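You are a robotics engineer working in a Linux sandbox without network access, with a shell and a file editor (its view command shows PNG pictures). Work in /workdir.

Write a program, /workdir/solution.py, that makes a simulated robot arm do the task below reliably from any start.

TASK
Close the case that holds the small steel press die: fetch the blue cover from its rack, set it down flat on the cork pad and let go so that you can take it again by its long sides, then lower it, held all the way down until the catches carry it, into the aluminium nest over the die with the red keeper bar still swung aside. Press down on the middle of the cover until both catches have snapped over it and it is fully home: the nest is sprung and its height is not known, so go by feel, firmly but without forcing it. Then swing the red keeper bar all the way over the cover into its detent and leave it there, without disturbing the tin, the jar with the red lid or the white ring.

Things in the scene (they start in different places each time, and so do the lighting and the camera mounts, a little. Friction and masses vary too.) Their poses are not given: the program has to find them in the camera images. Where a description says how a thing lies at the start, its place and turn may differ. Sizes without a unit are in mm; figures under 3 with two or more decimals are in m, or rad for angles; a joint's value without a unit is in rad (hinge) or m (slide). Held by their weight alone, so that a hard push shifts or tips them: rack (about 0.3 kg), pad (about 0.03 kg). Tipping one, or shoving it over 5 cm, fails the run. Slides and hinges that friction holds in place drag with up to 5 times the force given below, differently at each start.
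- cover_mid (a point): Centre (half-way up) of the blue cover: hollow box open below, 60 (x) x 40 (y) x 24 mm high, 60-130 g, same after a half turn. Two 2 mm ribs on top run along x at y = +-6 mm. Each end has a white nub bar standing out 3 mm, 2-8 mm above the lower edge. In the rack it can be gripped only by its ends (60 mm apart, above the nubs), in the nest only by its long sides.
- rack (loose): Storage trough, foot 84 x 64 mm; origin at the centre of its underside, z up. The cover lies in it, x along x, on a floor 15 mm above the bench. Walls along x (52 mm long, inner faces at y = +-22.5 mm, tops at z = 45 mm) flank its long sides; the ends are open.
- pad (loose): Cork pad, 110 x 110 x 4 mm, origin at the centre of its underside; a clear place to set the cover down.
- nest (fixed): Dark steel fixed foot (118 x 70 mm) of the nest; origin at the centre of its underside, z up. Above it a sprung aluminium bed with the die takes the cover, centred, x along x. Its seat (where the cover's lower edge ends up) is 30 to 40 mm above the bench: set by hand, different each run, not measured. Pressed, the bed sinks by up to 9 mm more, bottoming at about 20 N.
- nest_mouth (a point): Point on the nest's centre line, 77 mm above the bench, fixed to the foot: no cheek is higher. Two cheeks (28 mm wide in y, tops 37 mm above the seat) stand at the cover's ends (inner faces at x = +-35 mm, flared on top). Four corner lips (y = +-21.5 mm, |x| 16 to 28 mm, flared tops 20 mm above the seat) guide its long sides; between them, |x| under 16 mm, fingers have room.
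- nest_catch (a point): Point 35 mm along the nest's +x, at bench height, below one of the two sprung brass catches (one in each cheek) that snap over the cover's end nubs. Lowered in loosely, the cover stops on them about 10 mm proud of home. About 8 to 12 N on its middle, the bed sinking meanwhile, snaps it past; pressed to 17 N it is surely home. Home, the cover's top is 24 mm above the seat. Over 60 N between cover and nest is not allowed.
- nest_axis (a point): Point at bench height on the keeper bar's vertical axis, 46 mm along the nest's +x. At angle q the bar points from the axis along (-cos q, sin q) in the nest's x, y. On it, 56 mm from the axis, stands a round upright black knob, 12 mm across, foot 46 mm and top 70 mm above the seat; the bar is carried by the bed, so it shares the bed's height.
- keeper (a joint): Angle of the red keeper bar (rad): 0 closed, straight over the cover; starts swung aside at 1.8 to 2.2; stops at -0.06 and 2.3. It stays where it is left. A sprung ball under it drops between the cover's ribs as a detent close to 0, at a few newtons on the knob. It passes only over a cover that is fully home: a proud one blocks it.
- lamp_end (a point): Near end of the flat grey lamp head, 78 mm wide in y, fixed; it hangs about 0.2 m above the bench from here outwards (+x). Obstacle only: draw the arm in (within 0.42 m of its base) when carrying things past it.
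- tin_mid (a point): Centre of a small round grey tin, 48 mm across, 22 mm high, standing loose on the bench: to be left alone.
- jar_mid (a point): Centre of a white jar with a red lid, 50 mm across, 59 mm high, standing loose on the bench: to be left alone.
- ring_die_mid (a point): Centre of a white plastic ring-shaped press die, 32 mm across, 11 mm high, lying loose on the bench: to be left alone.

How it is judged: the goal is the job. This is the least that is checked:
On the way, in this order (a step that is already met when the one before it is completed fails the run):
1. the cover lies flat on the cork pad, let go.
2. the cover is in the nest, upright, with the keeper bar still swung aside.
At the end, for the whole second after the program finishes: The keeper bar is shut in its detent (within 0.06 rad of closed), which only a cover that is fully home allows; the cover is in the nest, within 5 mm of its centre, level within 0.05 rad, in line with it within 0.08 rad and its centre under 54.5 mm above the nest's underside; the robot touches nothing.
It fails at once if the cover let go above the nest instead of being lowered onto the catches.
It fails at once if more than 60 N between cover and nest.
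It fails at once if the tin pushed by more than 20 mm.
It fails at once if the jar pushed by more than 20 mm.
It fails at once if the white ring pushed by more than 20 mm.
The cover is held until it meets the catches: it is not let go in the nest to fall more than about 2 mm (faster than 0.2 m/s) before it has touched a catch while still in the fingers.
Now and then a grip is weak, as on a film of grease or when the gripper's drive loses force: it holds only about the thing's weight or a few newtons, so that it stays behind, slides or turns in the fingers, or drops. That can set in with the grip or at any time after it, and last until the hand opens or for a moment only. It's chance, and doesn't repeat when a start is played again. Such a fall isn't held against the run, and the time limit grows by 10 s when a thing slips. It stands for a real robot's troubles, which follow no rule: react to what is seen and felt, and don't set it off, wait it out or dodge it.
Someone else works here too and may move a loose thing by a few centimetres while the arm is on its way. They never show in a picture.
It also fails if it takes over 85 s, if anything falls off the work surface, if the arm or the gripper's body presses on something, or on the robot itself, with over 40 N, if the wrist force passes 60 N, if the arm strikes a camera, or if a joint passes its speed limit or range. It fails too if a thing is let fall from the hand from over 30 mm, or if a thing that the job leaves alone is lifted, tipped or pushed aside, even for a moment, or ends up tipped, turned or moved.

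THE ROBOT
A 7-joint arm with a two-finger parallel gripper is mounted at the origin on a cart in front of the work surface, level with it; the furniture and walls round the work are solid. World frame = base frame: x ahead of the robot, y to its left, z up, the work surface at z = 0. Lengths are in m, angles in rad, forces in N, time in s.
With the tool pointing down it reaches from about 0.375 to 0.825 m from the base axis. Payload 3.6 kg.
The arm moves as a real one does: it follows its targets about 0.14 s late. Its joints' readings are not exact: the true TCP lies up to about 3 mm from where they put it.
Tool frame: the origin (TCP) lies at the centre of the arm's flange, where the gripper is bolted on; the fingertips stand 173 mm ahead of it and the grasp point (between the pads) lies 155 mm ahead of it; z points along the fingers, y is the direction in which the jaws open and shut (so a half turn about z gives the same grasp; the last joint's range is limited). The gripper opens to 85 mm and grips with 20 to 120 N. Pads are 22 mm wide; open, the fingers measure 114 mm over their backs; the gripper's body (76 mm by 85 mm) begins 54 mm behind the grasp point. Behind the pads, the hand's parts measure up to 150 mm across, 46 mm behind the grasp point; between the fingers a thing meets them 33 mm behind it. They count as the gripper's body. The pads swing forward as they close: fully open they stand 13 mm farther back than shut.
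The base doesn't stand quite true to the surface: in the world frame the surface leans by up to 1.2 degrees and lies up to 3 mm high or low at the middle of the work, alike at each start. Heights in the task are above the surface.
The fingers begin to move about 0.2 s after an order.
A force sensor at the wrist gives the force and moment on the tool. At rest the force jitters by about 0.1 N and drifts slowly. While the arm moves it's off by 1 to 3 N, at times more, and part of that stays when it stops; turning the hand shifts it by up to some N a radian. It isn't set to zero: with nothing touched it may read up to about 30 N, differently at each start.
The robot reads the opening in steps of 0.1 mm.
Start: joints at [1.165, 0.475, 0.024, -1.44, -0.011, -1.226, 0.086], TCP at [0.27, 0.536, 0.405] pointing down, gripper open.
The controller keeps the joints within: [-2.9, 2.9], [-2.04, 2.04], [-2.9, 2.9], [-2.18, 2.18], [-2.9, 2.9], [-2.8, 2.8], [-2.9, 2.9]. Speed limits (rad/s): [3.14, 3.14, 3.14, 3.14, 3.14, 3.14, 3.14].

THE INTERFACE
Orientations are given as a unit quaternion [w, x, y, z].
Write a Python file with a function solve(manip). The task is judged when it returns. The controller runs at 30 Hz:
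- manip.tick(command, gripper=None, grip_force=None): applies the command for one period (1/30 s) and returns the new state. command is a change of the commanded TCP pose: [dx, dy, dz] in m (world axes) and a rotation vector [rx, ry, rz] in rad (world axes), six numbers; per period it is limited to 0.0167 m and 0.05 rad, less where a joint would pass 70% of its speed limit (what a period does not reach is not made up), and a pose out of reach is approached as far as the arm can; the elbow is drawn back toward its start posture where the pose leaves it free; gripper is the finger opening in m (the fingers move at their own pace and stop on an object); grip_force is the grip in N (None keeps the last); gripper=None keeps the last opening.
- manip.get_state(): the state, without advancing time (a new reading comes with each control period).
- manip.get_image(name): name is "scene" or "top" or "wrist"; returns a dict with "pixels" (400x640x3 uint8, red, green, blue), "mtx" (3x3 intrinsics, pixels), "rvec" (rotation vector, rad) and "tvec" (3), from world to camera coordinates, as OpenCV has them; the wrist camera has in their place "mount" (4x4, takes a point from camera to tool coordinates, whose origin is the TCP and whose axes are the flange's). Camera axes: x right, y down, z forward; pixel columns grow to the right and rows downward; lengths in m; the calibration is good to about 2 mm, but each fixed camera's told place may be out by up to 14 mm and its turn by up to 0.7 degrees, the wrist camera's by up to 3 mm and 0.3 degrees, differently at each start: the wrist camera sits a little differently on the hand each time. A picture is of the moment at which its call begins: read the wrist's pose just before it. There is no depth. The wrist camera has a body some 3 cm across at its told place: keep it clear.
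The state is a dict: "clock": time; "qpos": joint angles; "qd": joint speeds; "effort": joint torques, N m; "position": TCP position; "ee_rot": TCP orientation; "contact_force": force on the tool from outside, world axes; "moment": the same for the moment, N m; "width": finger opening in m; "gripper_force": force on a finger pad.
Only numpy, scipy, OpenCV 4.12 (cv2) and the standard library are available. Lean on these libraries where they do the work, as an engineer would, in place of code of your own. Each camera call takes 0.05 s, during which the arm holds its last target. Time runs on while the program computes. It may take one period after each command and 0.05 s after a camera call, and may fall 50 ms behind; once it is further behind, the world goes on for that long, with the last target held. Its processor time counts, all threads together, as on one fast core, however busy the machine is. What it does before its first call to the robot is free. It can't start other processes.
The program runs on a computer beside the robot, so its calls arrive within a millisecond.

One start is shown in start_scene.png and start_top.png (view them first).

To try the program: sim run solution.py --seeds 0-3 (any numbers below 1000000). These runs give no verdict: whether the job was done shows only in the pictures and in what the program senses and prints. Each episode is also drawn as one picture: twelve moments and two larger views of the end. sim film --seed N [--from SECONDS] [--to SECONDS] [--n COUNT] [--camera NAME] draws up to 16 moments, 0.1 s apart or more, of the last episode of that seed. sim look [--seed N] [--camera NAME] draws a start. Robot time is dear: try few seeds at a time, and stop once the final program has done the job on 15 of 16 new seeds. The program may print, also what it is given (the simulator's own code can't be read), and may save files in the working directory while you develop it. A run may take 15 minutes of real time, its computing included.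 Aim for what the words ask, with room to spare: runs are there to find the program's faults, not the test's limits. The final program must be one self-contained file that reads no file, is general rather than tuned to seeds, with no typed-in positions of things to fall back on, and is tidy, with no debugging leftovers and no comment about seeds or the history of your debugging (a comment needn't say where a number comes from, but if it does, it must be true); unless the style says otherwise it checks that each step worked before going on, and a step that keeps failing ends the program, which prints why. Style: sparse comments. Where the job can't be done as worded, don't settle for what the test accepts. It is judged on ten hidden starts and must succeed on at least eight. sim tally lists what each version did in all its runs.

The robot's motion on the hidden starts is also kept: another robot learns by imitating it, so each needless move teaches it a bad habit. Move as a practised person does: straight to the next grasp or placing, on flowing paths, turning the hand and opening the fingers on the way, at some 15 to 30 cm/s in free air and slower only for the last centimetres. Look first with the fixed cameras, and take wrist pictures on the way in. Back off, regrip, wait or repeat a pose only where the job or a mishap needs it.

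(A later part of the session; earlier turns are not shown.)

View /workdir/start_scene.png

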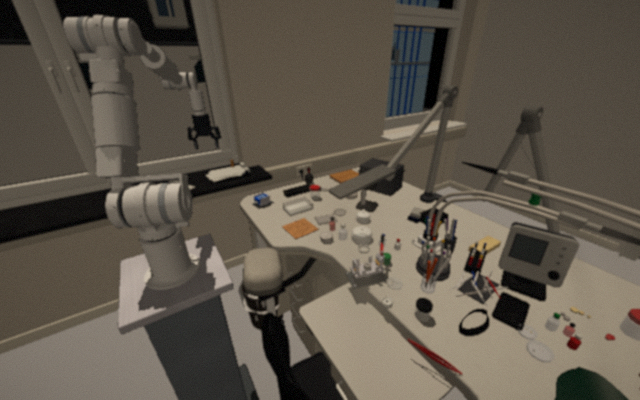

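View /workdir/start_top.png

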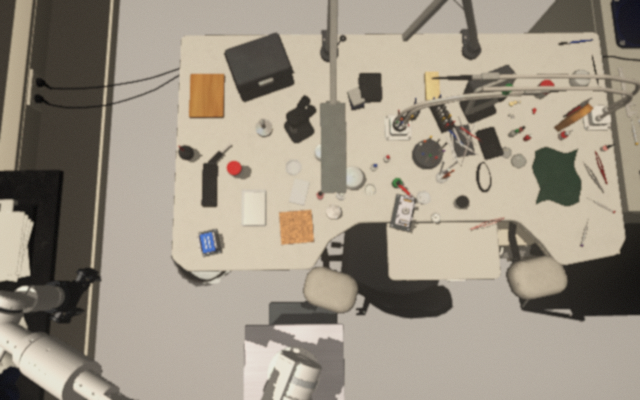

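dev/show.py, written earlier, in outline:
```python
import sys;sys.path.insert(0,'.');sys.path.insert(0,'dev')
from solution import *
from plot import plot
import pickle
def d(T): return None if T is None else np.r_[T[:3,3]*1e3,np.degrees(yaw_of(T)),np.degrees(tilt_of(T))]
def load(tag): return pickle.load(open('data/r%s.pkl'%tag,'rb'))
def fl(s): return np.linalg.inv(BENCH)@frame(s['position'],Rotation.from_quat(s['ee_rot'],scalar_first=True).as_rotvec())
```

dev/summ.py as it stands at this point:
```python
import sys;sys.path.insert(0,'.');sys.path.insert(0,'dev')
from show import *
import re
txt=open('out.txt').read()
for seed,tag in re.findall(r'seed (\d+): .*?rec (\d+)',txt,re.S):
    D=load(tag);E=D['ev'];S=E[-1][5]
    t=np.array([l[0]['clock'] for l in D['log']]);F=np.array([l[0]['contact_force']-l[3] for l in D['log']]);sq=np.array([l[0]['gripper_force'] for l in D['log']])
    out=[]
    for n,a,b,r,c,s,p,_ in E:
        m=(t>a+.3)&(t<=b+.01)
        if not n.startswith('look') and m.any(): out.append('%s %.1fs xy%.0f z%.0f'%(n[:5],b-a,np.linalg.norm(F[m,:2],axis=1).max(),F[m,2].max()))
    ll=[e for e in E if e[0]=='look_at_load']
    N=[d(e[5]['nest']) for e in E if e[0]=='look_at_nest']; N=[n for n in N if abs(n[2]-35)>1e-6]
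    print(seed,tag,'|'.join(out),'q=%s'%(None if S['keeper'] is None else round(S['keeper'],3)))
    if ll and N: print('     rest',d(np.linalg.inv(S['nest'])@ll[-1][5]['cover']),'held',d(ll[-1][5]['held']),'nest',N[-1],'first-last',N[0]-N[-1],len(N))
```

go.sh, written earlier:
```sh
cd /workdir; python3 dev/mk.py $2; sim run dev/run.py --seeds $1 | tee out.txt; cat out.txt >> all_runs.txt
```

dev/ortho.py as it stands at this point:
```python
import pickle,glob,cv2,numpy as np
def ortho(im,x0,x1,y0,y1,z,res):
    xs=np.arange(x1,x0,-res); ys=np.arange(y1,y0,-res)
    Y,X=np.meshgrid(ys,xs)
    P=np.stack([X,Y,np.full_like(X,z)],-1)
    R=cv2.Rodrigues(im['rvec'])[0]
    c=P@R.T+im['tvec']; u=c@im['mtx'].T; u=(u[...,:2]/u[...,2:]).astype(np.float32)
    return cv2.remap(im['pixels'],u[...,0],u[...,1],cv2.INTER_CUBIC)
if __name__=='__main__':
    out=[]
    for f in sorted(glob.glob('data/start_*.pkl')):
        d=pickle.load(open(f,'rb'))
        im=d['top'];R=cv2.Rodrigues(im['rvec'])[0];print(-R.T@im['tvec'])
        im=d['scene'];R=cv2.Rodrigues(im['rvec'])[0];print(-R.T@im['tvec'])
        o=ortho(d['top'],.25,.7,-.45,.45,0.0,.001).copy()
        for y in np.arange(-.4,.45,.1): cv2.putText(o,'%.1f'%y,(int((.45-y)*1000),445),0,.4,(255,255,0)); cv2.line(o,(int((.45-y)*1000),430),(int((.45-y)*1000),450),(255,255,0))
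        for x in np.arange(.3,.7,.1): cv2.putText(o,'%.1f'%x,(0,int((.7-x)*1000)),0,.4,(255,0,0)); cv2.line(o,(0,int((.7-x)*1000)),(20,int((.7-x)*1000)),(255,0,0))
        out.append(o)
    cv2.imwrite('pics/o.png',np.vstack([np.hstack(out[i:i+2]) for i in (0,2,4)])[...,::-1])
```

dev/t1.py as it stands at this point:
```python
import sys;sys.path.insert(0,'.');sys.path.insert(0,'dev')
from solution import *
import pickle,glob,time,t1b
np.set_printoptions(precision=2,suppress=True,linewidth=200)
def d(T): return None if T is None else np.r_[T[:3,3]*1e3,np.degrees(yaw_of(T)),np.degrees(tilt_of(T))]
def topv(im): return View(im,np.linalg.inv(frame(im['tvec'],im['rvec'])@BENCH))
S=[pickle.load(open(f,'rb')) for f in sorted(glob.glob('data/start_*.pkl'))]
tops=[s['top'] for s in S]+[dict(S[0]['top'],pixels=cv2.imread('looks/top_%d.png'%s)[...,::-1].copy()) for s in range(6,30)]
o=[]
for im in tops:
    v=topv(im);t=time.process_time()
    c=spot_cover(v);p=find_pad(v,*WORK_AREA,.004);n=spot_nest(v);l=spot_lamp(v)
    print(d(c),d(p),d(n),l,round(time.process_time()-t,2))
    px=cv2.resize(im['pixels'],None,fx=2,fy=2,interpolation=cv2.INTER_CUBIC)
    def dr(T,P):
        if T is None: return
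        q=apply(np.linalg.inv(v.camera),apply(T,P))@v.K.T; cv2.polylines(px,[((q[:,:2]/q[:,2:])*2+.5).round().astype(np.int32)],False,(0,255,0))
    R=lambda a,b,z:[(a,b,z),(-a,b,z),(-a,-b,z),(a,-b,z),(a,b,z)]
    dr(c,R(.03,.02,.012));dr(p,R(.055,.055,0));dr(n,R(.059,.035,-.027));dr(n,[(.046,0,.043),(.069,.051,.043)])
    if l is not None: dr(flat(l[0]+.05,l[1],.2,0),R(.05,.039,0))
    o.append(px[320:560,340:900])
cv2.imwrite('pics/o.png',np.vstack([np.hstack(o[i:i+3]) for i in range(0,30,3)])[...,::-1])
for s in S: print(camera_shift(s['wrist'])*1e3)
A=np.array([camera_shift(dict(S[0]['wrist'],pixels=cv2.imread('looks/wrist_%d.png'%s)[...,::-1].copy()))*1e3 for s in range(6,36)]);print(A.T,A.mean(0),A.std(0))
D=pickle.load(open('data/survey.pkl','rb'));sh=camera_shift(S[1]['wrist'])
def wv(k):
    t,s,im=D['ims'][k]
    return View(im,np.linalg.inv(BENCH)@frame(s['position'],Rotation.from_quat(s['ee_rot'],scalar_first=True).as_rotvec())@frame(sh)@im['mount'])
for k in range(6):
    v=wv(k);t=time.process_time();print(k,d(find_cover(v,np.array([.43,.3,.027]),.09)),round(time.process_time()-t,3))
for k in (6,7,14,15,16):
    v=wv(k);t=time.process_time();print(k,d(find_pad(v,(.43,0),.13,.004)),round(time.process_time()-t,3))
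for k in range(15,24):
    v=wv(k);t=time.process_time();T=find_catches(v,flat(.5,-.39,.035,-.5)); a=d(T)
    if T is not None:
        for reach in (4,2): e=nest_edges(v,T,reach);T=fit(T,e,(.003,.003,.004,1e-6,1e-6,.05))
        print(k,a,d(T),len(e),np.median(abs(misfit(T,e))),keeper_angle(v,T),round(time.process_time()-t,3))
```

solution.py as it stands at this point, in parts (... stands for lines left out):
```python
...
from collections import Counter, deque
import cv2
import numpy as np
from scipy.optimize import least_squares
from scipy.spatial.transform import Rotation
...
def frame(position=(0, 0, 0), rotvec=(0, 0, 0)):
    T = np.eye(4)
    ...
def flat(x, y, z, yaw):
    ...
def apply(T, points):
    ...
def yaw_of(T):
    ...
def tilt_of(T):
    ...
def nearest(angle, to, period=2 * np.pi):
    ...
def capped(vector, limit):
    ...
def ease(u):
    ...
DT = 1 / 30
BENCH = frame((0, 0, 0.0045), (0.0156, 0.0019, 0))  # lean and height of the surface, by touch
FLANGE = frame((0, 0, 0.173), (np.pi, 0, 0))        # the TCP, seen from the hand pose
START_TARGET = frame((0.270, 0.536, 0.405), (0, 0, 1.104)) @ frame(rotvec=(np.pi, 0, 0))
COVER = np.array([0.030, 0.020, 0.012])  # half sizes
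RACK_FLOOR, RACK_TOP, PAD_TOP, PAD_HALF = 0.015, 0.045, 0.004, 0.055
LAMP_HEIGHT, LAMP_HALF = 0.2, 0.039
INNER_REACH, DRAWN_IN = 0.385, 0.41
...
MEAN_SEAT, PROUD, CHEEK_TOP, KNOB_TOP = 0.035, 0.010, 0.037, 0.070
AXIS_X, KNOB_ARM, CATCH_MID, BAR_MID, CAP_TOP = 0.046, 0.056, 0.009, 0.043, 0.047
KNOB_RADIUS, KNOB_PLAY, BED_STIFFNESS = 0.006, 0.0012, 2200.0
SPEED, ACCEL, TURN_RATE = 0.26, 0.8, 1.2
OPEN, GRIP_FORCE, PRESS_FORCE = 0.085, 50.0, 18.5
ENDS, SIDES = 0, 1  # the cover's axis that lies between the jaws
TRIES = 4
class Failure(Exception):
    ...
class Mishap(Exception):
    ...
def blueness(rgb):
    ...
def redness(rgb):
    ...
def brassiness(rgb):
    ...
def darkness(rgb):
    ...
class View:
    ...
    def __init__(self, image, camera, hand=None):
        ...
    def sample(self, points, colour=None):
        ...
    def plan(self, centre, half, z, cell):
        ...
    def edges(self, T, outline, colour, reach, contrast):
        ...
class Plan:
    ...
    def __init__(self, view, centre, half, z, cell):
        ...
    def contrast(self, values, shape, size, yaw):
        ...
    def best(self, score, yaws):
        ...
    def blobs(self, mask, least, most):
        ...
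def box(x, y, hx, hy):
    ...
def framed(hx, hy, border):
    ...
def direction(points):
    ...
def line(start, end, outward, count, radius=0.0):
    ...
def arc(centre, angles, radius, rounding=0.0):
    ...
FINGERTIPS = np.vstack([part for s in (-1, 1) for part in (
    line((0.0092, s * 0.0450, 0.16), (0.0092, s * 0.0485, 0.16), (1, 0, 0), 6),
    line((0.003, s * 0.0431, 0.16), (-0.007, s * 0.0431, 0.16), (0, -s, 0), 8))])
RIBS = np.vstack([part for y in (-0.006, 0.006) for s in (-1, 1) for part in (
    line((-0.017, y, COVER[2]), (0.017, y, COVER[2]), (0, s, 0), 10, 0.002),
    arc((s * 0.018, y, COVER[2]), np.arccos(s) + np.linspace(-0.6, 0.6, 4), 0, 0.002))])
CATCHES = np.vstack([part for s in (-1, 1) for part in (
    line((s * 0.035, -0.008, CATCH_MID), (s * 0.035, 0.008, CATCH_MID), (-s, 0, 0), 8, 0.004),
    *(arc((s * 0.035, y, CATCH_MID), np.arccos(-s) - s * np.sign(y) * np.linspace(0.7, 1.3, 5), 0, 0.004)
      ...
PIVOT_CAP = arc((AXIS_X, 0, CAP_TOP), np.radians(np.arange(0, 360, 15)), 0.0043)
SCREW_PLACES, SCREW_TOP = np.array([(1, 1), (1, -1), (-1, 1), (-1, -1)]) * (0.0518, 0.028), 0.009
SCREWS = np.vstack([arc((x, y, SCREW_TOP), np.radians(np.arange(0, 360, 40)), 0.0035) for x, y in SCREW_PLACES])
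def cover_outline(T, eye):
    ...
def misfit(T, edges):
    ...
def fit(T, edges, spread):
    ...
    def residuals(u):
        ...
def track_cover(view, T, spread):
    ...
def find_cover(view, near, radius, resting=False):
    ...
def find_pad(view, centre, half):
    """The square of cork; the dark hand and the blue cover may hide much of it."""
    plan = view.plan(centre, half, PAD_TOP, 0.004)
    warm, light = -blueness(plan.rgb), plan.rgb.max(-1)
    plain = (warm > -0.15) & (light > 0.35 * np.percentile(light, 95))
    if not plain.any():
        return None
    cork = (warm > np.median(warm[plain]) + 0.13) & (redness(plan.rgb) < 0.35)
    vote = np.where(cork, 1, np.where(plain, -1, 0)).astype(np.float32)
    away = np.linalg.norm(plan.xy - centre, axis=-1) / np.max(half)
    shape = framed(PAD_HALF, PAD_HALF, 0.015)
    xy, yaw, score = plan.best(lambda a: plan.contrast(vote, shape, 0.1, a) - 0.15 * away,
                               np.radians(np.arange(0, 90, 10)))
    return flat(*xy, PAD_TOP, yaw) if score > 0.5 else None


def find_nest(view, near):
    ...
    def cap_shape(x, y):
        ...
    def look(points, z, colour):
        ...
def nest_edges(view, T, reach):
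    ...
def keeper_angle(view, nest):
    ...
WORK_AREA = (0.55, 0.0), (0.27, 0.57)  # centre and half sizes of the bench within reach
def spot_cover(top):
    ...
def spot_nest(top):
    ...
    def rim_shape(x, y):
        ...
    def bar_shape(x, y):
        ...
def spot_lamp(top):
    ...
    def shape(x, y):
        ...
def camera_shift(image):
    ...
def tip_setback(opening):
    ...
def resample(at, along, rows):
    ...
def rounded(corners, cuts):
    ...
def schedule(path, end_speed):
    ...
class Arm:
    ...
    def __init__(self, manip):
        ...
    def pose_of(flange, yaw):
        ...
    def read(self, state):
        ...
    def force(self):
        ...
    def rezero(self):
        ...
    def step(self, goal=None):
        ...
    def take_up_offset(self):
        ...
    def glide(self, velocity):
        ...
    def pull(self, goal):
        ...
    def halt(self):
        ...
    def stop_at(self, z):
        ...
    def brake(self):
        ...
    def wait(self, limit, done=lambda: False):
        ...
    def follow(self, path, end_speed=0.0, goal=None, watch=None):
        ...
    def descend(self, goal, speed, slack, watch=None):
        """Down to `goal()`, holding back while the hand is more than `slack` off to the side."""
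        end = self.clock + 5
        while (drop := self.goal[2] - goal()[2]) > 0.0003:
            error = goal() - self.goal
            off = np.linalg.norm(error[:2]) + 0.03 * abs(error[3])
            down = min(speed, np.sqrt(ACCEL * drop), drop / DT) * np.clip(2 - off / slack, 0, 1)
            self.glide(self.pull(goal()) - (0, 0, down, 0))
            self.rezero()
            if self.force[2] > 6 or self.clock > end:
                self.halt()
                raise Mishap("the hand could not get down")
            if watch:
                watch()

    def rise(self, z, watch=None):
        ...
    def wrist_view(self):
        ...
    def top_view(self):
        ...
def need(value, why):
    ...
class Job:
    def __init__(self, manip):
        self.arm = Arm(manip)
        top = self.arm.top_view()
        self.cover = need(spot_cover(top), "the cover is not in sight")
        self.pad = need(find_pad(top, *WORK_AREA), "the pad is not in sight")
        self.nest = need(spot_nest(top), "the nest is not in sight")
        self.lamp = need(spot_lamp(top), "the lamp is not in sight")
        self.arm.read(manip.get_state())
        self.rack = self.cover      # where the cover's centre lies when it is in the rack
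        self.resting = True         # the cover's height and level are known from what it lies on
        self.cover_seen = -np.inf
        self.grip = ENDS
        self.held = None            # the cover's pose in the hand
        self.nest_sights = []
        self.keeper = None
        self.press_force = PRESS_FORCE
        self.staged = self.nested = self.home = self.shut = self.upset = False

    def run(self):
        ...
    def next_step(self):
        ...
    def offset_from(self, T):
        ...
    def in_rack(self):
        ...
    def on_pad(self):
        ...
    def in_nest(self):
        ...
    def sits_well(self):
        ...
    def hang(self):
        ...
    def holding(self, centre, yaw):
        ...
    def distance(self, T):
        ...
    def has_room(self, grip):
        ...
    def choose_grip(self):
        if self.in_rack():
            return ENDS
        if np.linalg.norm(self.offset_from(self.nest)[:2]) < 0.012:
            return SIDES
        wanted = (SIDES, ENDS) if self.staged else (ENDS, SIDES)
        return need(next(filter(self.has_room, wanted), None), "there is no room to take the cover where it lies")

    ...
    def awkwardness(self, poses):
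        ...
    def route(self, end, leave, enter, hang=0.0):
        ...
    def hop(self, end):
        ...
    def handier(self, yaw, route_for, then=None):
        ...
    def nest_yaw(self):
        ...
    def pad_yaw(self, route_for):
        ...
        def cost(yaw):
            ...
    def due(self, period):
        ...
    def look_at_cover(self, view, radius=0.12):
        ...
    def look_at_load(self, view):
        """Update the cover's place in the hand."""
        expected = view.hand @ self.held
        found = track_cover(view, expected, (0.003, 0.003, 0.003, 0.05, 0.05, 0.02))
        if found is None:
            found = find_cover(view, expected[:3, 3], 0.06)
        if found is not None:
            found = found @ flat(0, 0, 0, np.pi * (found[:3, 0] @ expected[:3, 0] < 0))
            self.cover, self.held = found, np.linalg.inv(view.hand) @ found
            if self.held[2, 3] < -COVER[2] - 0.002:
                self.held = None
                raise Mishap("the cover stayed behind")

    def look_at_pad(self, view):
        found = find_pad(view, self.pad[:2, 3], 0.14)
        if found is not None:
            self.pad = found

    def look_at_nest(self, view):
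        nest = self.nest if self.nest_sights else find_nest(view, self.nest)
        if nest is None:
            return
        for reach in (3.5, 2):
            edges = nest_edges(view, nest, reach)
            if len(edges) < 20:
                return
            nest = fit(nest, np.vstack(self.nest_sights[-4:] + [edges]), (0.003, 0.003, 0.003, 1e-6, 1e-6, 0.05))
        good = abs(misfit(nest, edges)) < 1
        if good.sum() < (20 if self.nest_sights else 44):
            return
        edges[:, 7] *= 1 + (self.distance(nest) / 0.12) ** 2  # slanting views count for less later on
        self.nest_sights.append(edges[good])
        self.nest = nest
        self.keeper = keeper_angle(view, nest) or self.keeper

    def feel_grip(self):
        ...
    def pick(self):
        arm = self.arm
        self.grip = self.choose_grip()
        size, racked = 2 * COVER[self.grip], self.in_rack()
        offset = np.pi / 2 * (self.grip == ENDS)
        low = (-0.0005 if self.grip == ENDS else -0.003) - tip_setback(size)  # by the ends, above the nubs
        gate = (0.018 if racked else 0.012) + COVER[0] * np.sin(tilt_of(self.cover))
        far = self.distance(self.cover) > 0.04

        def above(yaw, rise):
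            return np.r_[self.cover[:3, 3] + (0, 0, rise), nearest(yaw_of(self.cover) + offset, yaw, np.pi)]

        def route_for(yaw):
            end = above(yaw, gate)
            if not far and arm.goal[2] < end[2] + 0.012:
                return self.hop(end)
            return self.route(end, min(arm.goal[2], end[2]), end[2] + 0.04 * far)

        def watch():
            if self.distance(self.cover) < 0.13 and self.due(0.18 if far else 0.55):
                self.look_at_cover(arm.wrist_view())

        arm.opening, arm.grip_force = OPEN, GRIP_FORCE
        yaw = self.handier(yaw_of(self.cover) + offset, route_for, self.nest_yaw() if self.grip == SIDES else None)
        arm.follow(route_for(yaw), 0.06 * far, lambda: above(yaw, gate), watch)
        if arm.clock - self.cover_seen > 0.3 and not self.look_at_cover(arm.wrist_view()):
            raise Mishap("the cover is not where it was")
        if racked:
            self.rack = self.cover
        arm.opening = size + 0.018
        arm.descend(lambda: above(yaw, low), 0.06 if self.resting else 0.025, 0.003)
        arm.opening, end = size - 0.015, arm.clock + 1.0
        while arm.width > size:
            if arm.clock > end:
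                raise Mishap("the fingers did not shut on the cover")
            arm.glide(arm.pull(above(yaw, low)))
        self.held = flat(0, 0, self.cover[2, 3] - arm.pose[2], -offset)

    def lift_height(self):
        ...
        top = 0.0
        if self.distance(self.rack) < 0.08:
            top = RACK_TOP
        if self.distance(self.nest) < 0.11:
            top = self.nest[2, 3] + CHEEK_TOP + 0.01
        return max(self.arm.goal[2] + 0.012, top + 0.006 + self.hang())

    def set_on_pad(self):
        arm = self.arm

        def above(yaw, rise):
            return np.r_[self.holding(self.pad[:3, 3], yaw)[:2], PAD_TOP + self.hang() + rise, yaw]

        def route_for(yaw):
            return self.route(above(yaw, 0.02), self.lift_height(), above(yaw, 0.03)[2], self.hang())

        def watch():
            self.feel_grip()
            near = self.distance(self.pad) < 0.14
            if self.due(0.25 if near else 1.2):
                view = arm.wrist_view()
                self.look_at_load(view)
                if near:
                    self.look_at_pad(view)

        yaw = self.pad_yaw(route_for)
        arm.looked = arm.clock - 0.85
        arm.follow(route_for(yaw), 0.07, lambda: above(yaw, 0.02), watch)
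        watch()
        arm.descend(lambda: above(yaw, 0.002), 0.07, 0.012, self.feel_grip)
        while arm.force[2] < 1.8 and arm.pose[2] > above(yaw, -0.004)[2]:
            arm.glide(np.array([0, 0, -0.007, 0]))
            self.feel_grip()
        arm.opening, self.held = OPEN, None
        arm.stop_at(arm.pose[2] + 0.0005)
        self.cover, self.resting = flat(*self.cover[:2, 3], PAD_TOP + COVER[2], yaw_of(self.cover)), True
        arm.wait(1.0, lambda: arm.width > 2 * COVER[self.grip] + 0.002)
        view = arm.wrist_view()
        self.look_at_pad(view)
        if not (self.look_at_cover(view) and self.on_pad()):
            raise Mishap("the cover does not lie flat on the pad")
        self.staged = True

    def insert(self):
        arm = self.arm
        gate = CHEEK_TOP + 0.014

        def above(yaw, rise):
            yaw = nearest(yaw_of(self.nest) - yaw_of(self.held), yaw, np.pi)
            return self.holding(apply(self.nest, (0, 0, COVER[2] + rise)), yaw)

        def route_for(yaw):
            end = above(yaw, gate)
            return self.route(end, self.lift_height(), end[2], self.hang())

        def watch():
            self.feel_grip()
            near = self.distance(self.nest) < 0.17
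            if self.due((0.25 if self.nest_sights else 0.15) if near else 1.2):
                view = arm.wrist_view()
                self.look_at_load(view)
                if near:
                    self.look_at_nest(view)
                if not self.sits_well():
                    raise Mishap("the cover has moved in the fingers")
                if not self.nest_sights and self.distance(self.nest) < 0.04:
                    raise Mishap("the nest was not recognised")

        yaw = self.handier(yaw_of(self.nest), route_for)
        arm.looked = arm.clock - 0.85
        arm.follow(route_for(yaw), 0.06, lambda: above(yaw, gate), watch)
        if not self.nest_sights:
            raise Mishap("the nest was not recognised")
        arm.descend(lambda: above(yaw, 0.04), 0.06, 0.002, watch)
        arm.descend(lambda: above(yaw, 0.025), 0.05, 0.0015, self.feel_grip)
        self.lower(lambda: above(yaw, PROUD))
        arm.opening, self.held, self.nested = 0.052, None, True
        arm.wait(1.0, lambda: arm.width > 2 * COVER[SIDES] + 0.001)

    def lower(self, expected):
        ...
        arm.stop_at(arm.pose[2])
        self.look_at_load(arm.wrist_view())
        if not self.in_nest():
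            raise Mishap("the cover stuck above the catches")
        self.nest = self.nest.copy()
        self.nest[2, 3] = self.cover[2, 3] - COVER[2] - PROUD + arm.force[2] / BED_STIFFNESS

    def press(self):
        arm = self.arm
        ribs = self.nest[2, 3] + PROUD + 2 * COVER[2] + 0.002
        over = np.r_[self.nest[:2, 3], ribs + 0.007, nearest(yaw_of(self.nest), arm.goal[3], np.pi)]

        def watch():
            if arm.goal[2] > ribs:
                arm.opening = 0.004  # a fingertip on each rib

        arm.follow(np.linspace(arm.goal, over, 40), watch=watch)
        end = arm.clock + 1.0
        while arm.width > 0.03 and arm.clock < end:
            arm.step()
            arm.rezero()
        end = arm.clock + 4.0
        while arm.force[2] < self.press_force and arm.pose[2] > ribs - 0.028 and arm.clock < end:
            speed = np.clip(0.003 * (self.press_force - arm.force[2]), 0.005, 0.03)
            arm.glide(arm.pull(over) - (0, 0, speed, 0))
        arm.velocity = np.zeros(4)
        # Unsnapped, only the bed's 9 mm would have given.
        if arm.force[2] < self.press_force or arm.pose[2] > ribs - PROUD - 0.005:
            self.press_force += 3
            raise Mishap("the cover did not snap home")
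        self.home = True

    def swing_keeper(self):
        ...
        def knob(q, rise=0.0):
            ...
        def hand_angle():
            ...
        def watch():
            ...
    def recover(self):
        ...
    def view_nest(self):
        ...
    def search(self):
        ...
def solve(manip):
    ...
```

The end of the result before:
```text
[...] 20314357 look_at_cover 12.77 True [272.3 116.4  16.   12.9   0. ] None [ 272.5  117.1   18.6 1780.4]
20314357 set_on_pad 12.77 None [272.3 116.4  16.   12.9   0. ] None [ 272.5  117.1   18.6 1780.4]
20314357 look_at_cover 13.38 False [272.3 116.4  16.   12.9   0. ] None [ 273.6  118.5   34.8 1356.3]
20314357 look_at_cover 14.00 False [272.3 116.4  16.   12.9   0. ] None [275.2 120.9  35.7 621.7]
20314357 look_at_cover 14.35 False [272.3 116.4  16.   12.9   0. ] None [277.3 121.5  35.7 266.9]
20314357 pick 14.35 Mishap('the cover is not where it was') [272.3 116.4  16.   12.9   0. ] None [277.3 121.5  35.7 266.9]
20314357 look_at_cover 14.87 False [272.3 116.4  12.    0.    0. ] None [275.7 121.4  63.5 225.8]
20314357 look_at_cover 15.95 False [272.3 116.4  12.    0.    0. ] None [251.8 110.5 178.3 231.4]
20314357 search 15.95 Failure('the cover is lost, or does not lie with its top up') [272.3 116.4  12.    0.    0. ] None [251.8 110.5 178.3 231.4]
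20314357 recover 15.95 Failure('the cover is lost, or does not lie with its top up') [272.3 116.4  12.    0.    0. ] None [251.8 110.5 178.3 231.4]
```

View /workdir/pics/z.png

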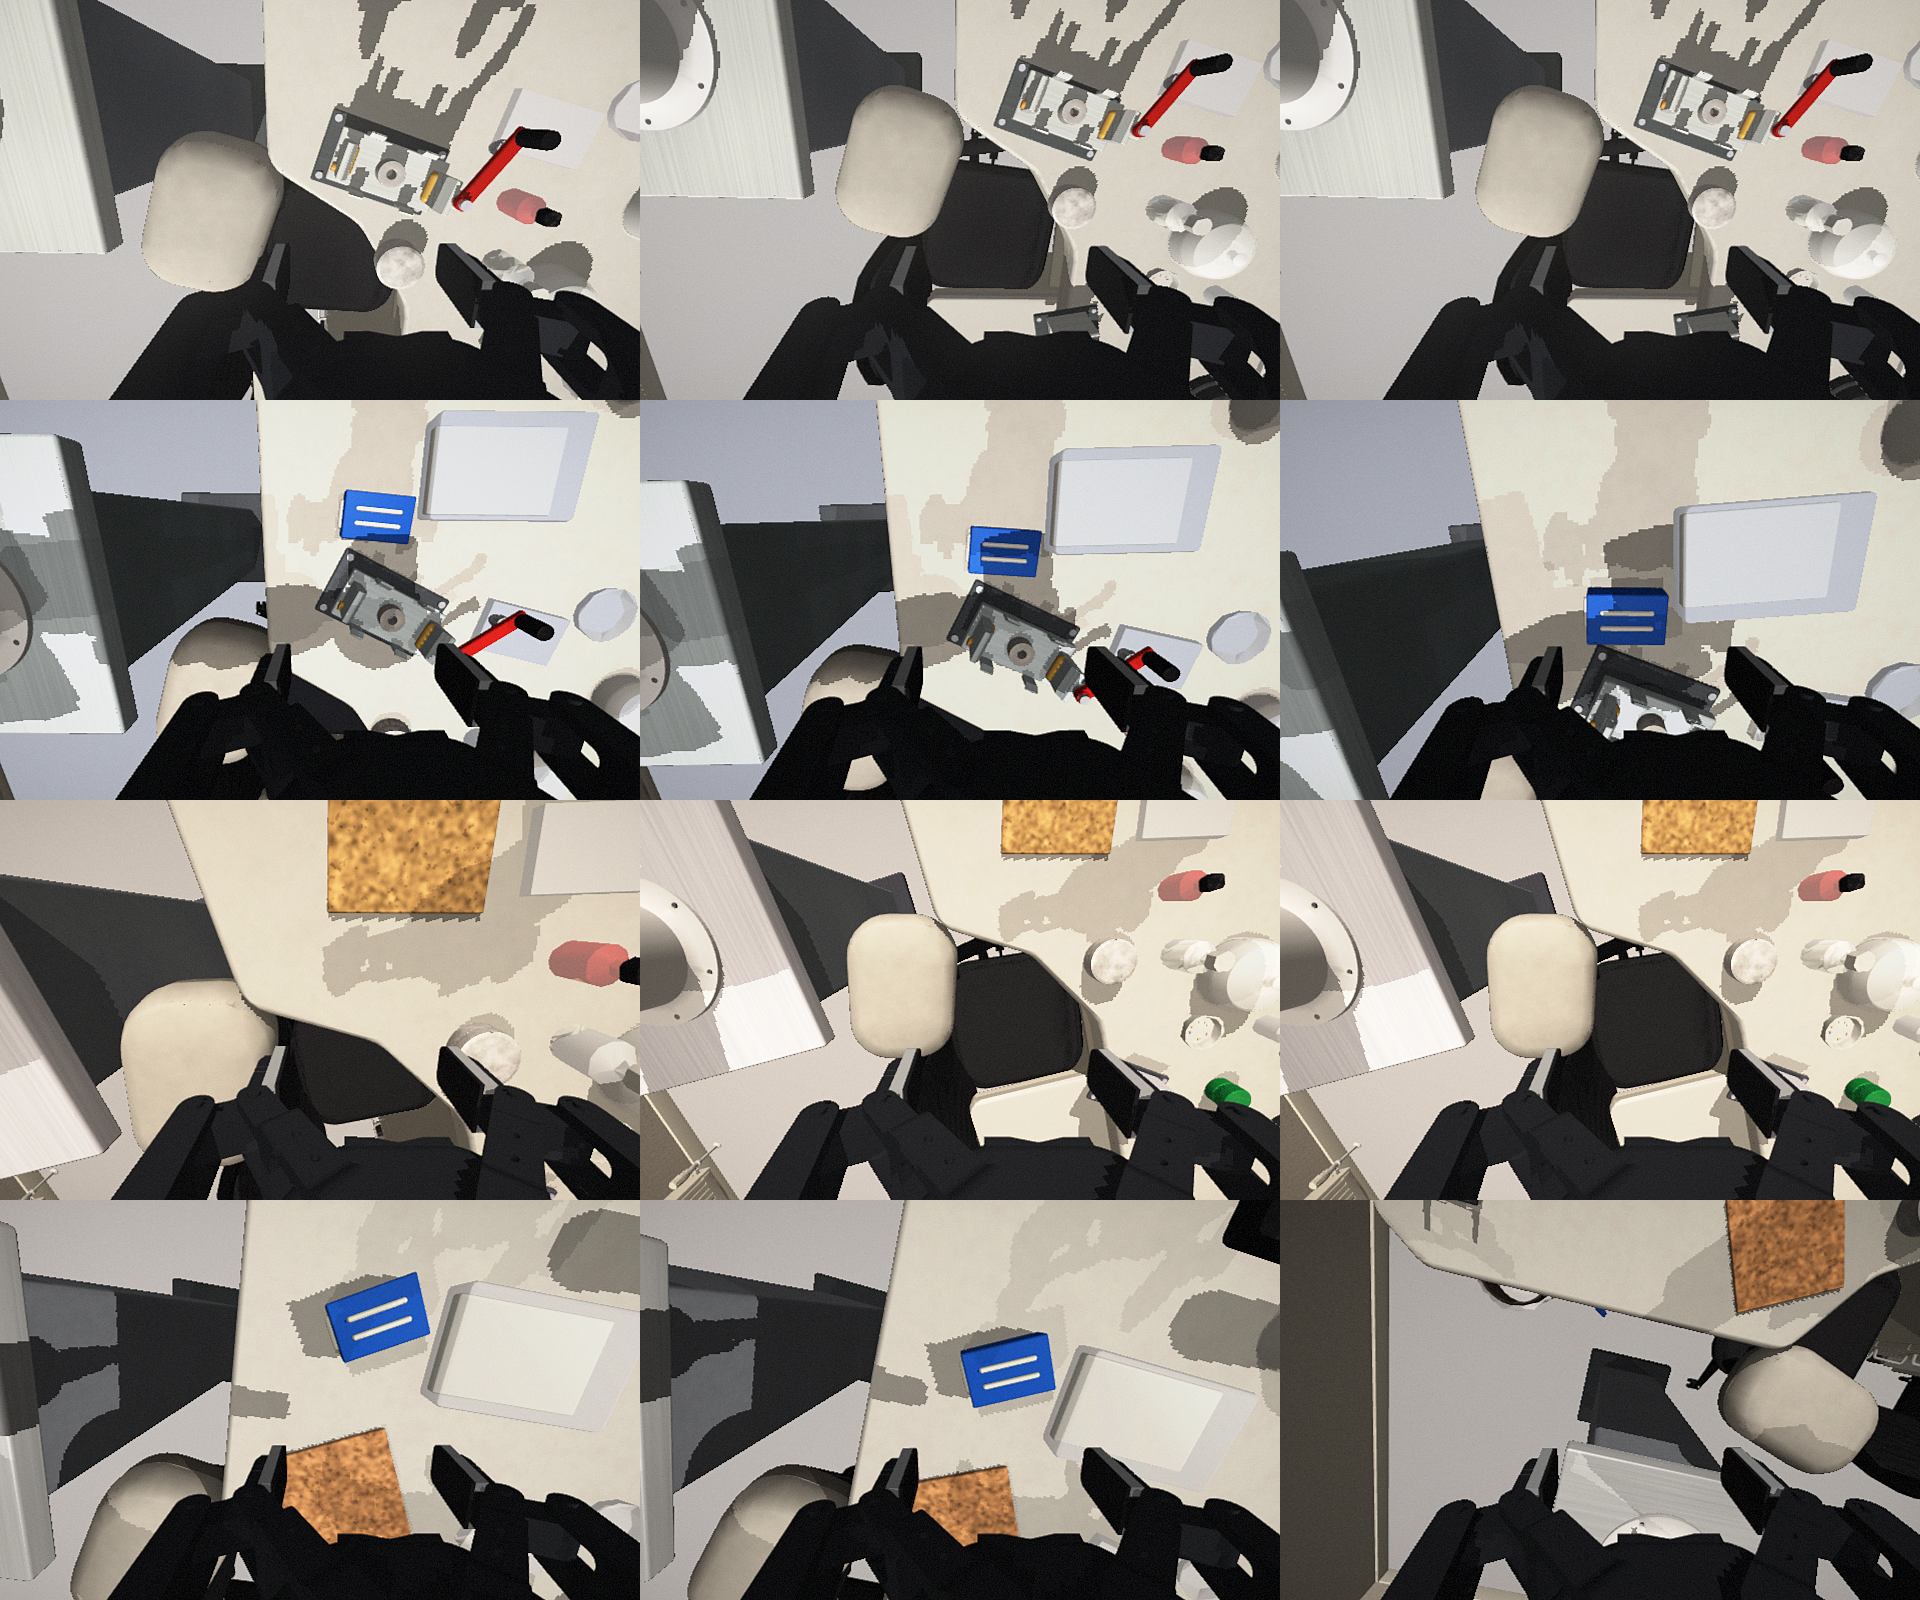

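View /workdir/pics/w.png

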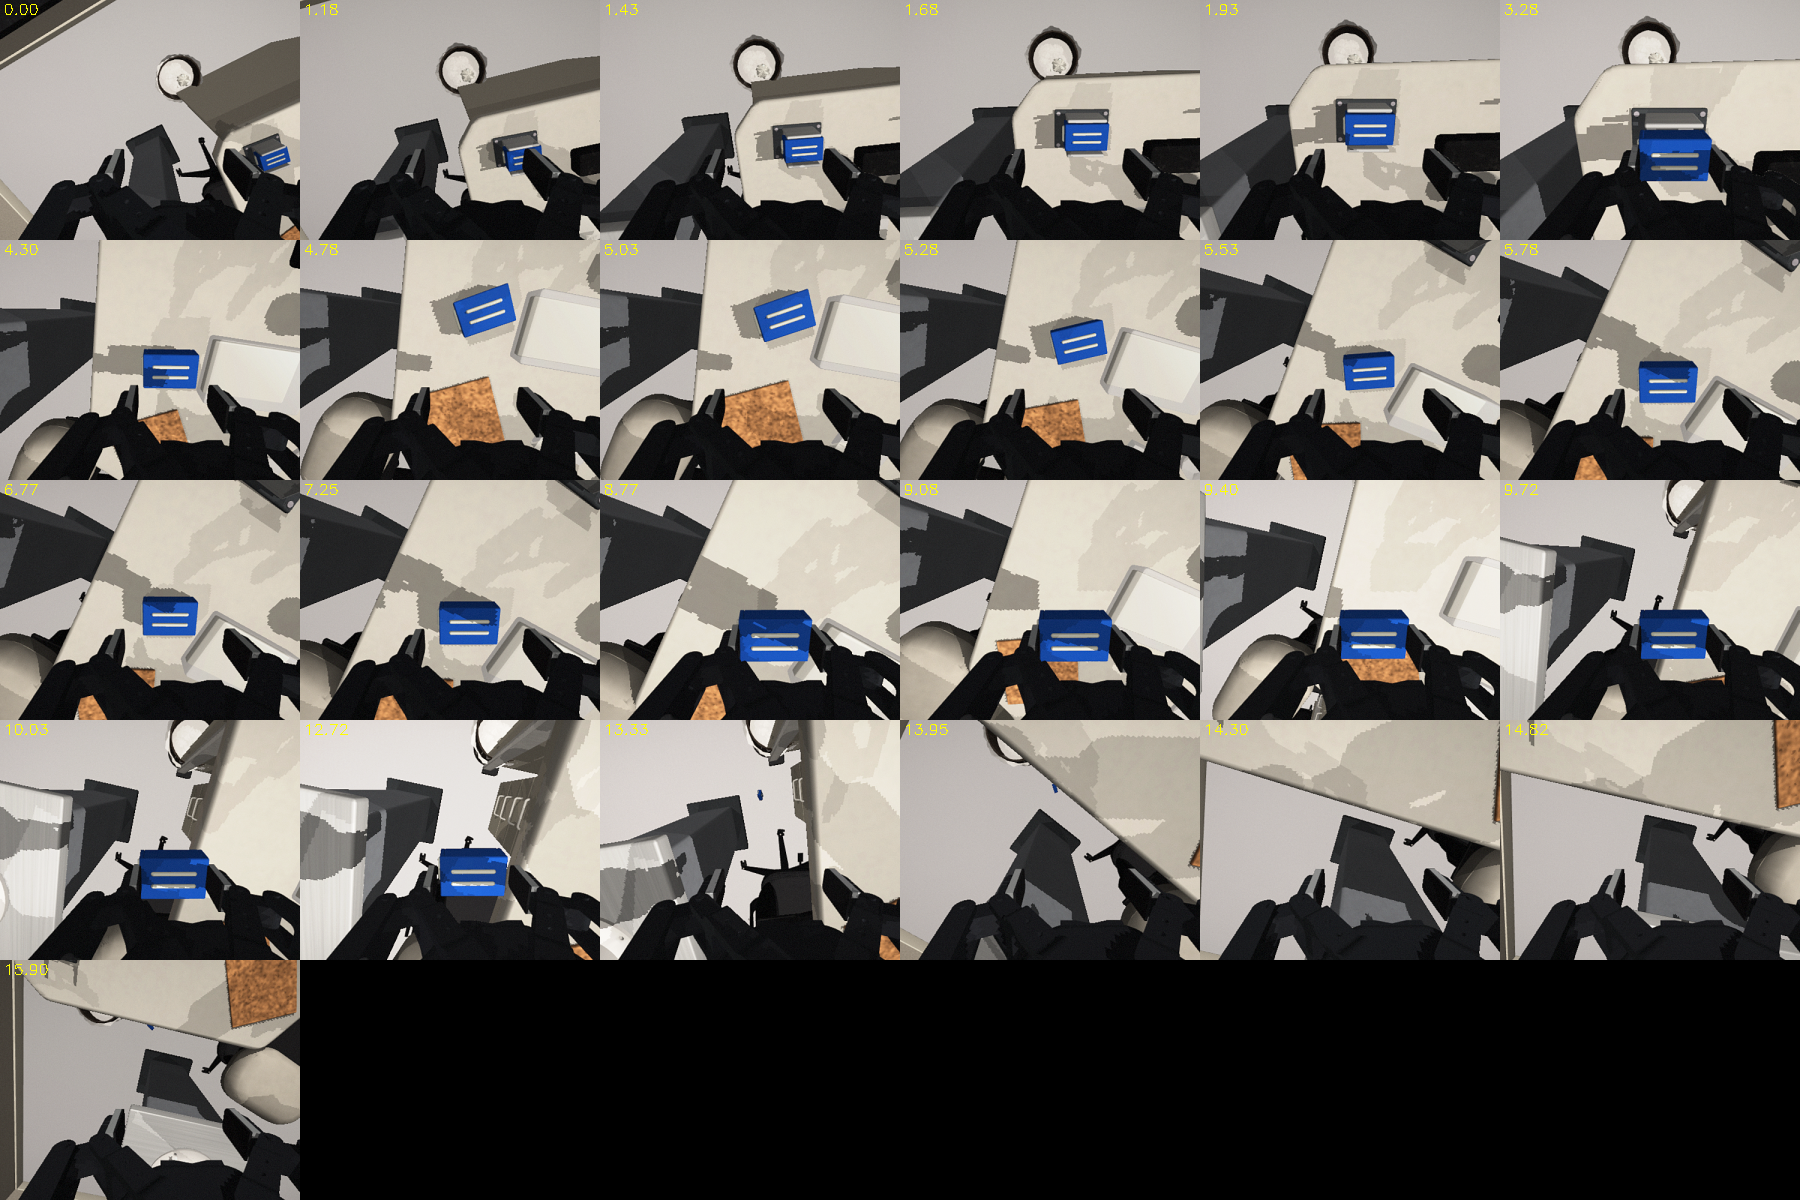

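```bash
cd /workdir; python3 - <<'E'
import sys;sys.path.insert(0,'.');sys.path.insert(0,'dev')
from show import *
import glob
np.set_printoptions(precision=2)
seen=set()
for f in sorted(glob.glob('data/r*.pkl')):
    D=load(f[6:-4]); E=[e for e in D['ev'] if e[0]=='set_on_pad' and e[3] is None]
    if not E or f[6:-4]=='20314357': continue
    e=E[-1];P=e[5]['pad'];k=max(i for i,x in enumerate(D['ims']) if x[1]['clock']<e[2]+1.3);v=view(D,k)
    pl=v.plan(P[:2,3],.11,.004,.002);q=apply(np.linalg.inv(P),np.dstack([pl.xy,0*pl.xy[...,0]]));m=abs(q[...,:2]).max(-1)
    w=-blueness(pl.rgb);l=pl.rgb.max(-1);ok=(w>-.1)&(l>50)
    im=[x for x in D['ims'] if x[0]=='top'][0][2];t=View(im,np.linalg.inv(frame(im['tvec'],im['rvec'])@BENCH));P0=D['ev'][0][5]['pad'];tp=t.plan(P0[:2,3],.03,.004,.004);ta=t.plan(*WORK_AREA,.004,.004)
    print(f[6:-4],'cork',np.percentile(w[ok&(m<.048)],[15,50,90]),'bench',np.percentile(w[ok&(m>.065)],[50,90,98]),'top %.2f %.2f'%(np.median(-blueness(tp.rgb)),np.median(-blueness(ta.rgb))),'moved %.0f'%(np.linalg.norm(P[:2,3]-P0[:2,3])*1e3))
E
```

```text
19234257 cork [0.26 0.29 0.33] bench [0.03 0.04 0.05] top 0.33 0.04 moved 0
19447353 cork [0.31 0.37 0.39] bench [0.08 0.09 0.09] top 0.39 0.08 moved 18
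19447484 cork [0.33 0.37 0.38] bench [0.05 0.05 0.06] top 0.36 0.05 moved 14
19447528 cork [0.29 0.33 0.35] bench [0.04 0.05 0.06] top 0.35 0.01 moved 13
19447845 cork [0.28 0.31 0.35] bench [0.04 0.05 0.06] top 0.34 0.04 moved 34
19618360 cork [0.34 0.38 0.39] bench [0.04 0.1  0.1 ] top 0.36 0.04 moved 14
19618564 cork [0.27 0.36 0.38] bench [0.02 0.07 0.08] top 0.33 0.03 moved 4
19618662 cork [0.29 0.34 0.36] bench [0.04 0.05 0.06] top 0.34 0.04 moved 6
19618810 cork [0.33 0.36 0.38] bench [0.03 0.04 0.05] top 0.31 0.01 moved 4
19662720 cork [0.26 0.32 0.34] bench [0.05 0.05 0.06] top 0.34 0.05 moved 29
19666028 cork [0.34 0.37 0.39] bench [0.07 0.08 0.09] top 0.32 0.06 moved 8
19838892 cork [0.34 0.38 0.39] bench [0.04 0.1  0.1 ] top 0.36 0.04 moved 14
19839199 cork [0.33 0.37 0.38] bench [0.05 0.05 0.06] top 0.36 0.05 moved 14
19839444 cork [0.33 0.36 0.38] bench [0.03 0.04 0.05] top 0.31 0.01 moved 4
19839637 cork [0.33 0.36 0.37] bench [0.05 0.06 0.06] top 0.34 0.04 moved 20
19903241 cork [0.28 0.34 0.35] bench [0.03 0.03 0.04] top 0.34 0.04 moved 9
19910025 cork [0.28 0.33 0.34] bench [0.03 0.04 0.05] top 0.30 0.04 moved 40
19916302 cork [0.27 0.32 0.35] bench [0.06 0.07 0.08] top 0.36 0.06 moved 13
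19945954 cork [0.28 0.32 0.35] bench [0.02 0.05 0.05] top 0.30 0.01 moved 8
20087998 cork [0.34 0.38 0.4 ] bench [0.09 0.09 0.1 ] top 0.36 0.10 moved 18
20088495 cork [0.29 0.32 0.34] bench [0.03 0.05 0.06] top 0.29 0.05 moved 14
20088522 cork [0.23 0.3  0.33] bench [0.04 0.05 0.06] top 0.34 0.04 moved 29
20088636 cork [0.3  0.33 0.37] bench [0.06 0.07 0.08] top 0.36 0.06 moved 29
```

```bash
cd /workdir; python3 - <<'E'
s=open('solution.py').read()
def rep(a,b,n=1):
    global s
    assert s.count(a)>=1,a
    s=s.replace(a,b)
def between(a,b,new):
    global s
    i=s.index(a);j=s.index(b,i); s=s[:i]+new+s[j:]
between("    plain = (warm > -0.15)","    vote =",'''    plain = (warm > -0.15) & (light > 0.35 * np.percentile(light, 95))
    cork = (warm > 0.2) & (light > 35) & (redness(plan.rgb) < 0.35)
''')
between("    def look_at_pad","    def look_at_nest",'''    def look_at_pad(self, view):
        found = find_pad(view, self.pad[:2, 3], 0.14)
        if found is None or np.linalg.norm(found[:2, 3] - self.pad[:2, 3]) > 0.08:
            return False
        self.pad = found
        return True

''')
between("        arm.descend(lambda: above(yaw, 0.002), 0.07","        self.cover, self.resting = flat(*self.cover[:2, 3], PAD_TOP",'''        arm.descend(lambda: above(yaw, 0.002), 0.07, 0.012, self.feel_grip)
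        self.lower(lambda: above(yaw, 0), 0.007, 1.8, -0.002)
        arm.opening, self.held = OPEN, None
''')
rep('''        self.look_at_pad(view)
        if not (self.look_at_cover(view) and self.on_pad()):''','''        if not (self.look_at_cover(view) and self.look_at_pad(view) and self.on_pad()):''')
between("        self.lower(lambda: above(yaw, PROUD))","    def press(self)",'''        self.lower(lambda: above(yaw, PROUD), 0.018, 3.0, MEAN_SEAT)
        self.look_at_load(arm.wrist_view())
        if not self.in_nest():
            raise Mishap("the cover stuck above the catches")
        seat = self.cover[2, 3] - COVER[2] - PROUD + arm.force[2] / BED_STIFFNESS
        self.nest = flat(*self.nest[:2, 3], seat, yaw_of(self.nest))
        arm.opening, self.held, self.nested = 0.052, None, True
        arm.wait(1.0, lambda: arm.width > 2 * COVER[SIDES] + 0.001)

''')
rep('''    def set_on_pad(self):''','''    def lower(self, expected, speed, force, lowest):
        """Down until the cover is carried: it pushes back, or is pushed up in a weak grip."""
        arm, nudge, level = self.arm, np.zeros(4), self.held[2, 3]
        while arm.force[2] < force and self.held[2, 3] < level + 0.0025:
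            if arm.pose[2] - self.hang() < lowest:
                raise Mishap("nothing was felt under the cover")
            nudge[:2] += 0.0004 * DT * (arm.force[:2] - capped(arm.force[:2], 2.0))
            arm.glide(arm.pull(expected() + nudge) - (0, 0, speed, 0))
            self.feel_grip()
            if arm.pose[2] < expected()[2] - 0.003 and self.due(0.2):
                self.look_at_load(arm.wrist_view())
        arm.stop_at(arm.pose[2] + 0.0005)

    def set_on_pad(self):''')
rep('''        wanted = (SIDES, ENDS) if self.staged else (ENDS, SIDES)
''','''        wanted = sorted((SIDES, ENDS), key=self.blocked.count)
''')
rep('''        arm.descend(lambda: above(yaw, low), 0.06 if self.resting else 0.025, 0.003)
''','''        try:
            arm.descend(lambda: above(yaw, low), 0.06 if self.resting else 0.018, 0.003)
        except Mishap:
            self.blocked.append(self.grip)
            raise
''')
rep("        self.grip = ENDS\n","        self.grip, self.blocked = ENDS, []\n")
rep("if self.force[2] > 6 or","if self.force[2] > 5 or")
rep('''raise Mishap("the cover stayed behind")''','''raise Mishap("the cover has left the fingers")''')
open('solution.py','w').write(s)
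E
python3 - <<'E'
import sys;sys.path.insert(0,'.');sys.path.insert(0,'dev')
from show import *
import glob
for f in sorted(glob.glob('data/r*.pkl')):
    D=load(f[6:-4]); P0=D['ev'][0][5]['pad']; out=[]
    im=[x for x in D['ims'] if x[0]=='top'][0][2];t=View(im,np.linalg.inv(frame(im['tvec'],im['rvec'])@BENCH))
    out.append(np.linalg.norm(d(find_pad(t,*WORK_AREA))[:2]-d(P0)[:2]).round())
    for e in D['ev']:
        if e[0]=='look_at_pad':
            k=max(i for i,x in enumerate(D['ims']) if x[1]['clock']<e[2]); r=find_pad(view(D,k),P0[:2,3],.14)
            out.append(None if r is None else (d(r)-d(P0))[:2].round().astype(int).tolist())
    print(f[6:-4],*out)
S=pickle.load(open(sorted(glob.glob('data/start_*.pkl'))[0],'rb'))
for s in range(6,30):
    im=dict(S['top'],pixels=cv2.imread('looks/top_%d.png'%s)[...,::-1].copy());print(d(find_pad(View(im,np.linalg.inv(frame(im['tvec'],im['rvec'])@BENCH)),*WORK_AREA))[:2],end='')
E
echo; bash dev/go.sh 22,25 "(0,1.0)" ; python3 dev/summ.py
```

```text
19181960 0.0
19234257 0.0 None [-4, 0]
19447353 0.0 [8, -20] [8, -16] [8, -12] [8, -16]
19447484 4.0 [8, -12] [8, -12] [8, -12] [8, -12]
19447528 0.0 [8, -12] [12, -4] [12, -4] [12, -4]
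19447845 4.0 [-12, 28] [-12, 32] [-12, 32] [-12, 32]
19618360 4.0 [12, 32] None [12, 16] [8, 12]
19618564 0.0 [8, 4] [4, 0] [4, 0]
19618662 0.0 None None [-4, 4] [-4, 4]
19618810 0.0 [0, 4] [0, 4] [0, 12] [0, 4]
19662720 0.0 None None [-16, -24] [-16, -24]
19666028 0.0 None [0, -8] [0, -8]
19838892 4.0 [12, 32] None [4, 4] [8, 8] [8, 12]
19839199 4.0 [4, -12] [8, -12] [8, -12] [8, -12]
19839444 0.0 [0, 4] [0, 4] [0, 8] [0, 4]
19839637 0.0 None [16, 4] [20, 4] [20, 4]
19903241 0.0 None None [-4, -8] [-4, -8]
19910025 0.0 None [12, 4] [4, -24] [-4, -40]
19916302 0.0 [4, -12] [4, -12] [4, -8] [4, -12]
19945954 0.0 [0, -8] [0, -8] [0, -8] [0, -8]
20087998 0.0 [12, -8] [12, -8] [16, -8] [16, -8]
20088495 0.0 [-8, -12] [-8, -12] [-8, -12] [-8, -12]
20088522 4.0 None [28, 8] [28, 8] [28, 8] [28, 8]
20088636 0.0 [24, 8] [28, 8] [28, 8] [28, 8]
20314357 0.0 [-140, 136] [0, 44] None None None
20314586 0.0
20314841 0.0
20314863 0.0
[428. 278.][428.  42.][376. 282.][396.  42.][416.   6.][376.  22.][400.  34.][416. -14.][392. 250.][416. 266.][424. -34.][416. 302.][380. 250.][416. 298.][440. 290.][404.  -2.][ 444. -362.][440.  42.][412. -30.][408.  10.][416. 286.][424.  22.][380. 242.][396. -26.]
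seed 22: ran (13.61 s, 0.21 s of it while the program computed)
  peaks (forces smoothed over 0.04 s; joint_speed as a share of its limit): {'wrist_N': 39.5, 'joint_speed': 0.42}
  printed:
    rec 20440725
    set_on_pad: the cover slipped out of the fingers
    pick: the hand could not get down
    pick: the hand could not get down
    pick: the hand could not get down
    pick: the hand could not get down
    Stopped: pick went wrong 4 times
seed 25: ran (23.08 s, 0.1 s of it while the program computed)
  peaks (forces smoothed over 0.04 s; joint_speed as a share of its limit): {'wrist_N': 19.35, 'joint_speed': 0.38}
  printed:
    rec 20441054
    set_on_pad: the cover has left the fingers
    The case is closed.
seed 22 drawn, picture: /workdir/pics/film_38_22.png
seed 25 drawn, picture: /workdir/pics/film_38_25.png
2 run
22 20440725 pick 2.7s xy2 z4|set_o 1.4s xy2 z1|recov 0.5s xy1 z1|pick 1.3s xy6 z33|searc 0.9s xy1 z1|recov 0.9s xy1 z1|pick 1.1s xy5 z39|searc 0.9s xy2 z1|recov 0.9s xy2 z1|pick 1.1s xy6 z39|searc 0.9s xy1 z1|recov 0.9s xy1 z1|pick 1.1s xy6 z36 q=None
25 20441054 pick 2.6s xy3 z3|set_o 1.4s xy2 z2|recov 0.5s xy1 z1|pick 3.0s xy4 z3|lower 0.5s xy0 z8|set_o 2.5s xy2 z9|pick 1.1s xy2 z4|lower 1.1s xy1 z4|inser 4.1s xy7 z6|press 1.8s xy5 z19|swing 4.6s xy5 z2 q=-0.008
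     rest [-0.2 -0.2 19.9 -0.   2.2] held [ 0.   0.4 -1.2  0.1  2.2] nest [ 503.  -321.3   37.8    8.2    0. ] first-last [ 0.7  0.8 -0.3  0.2 -0. ] 4
```

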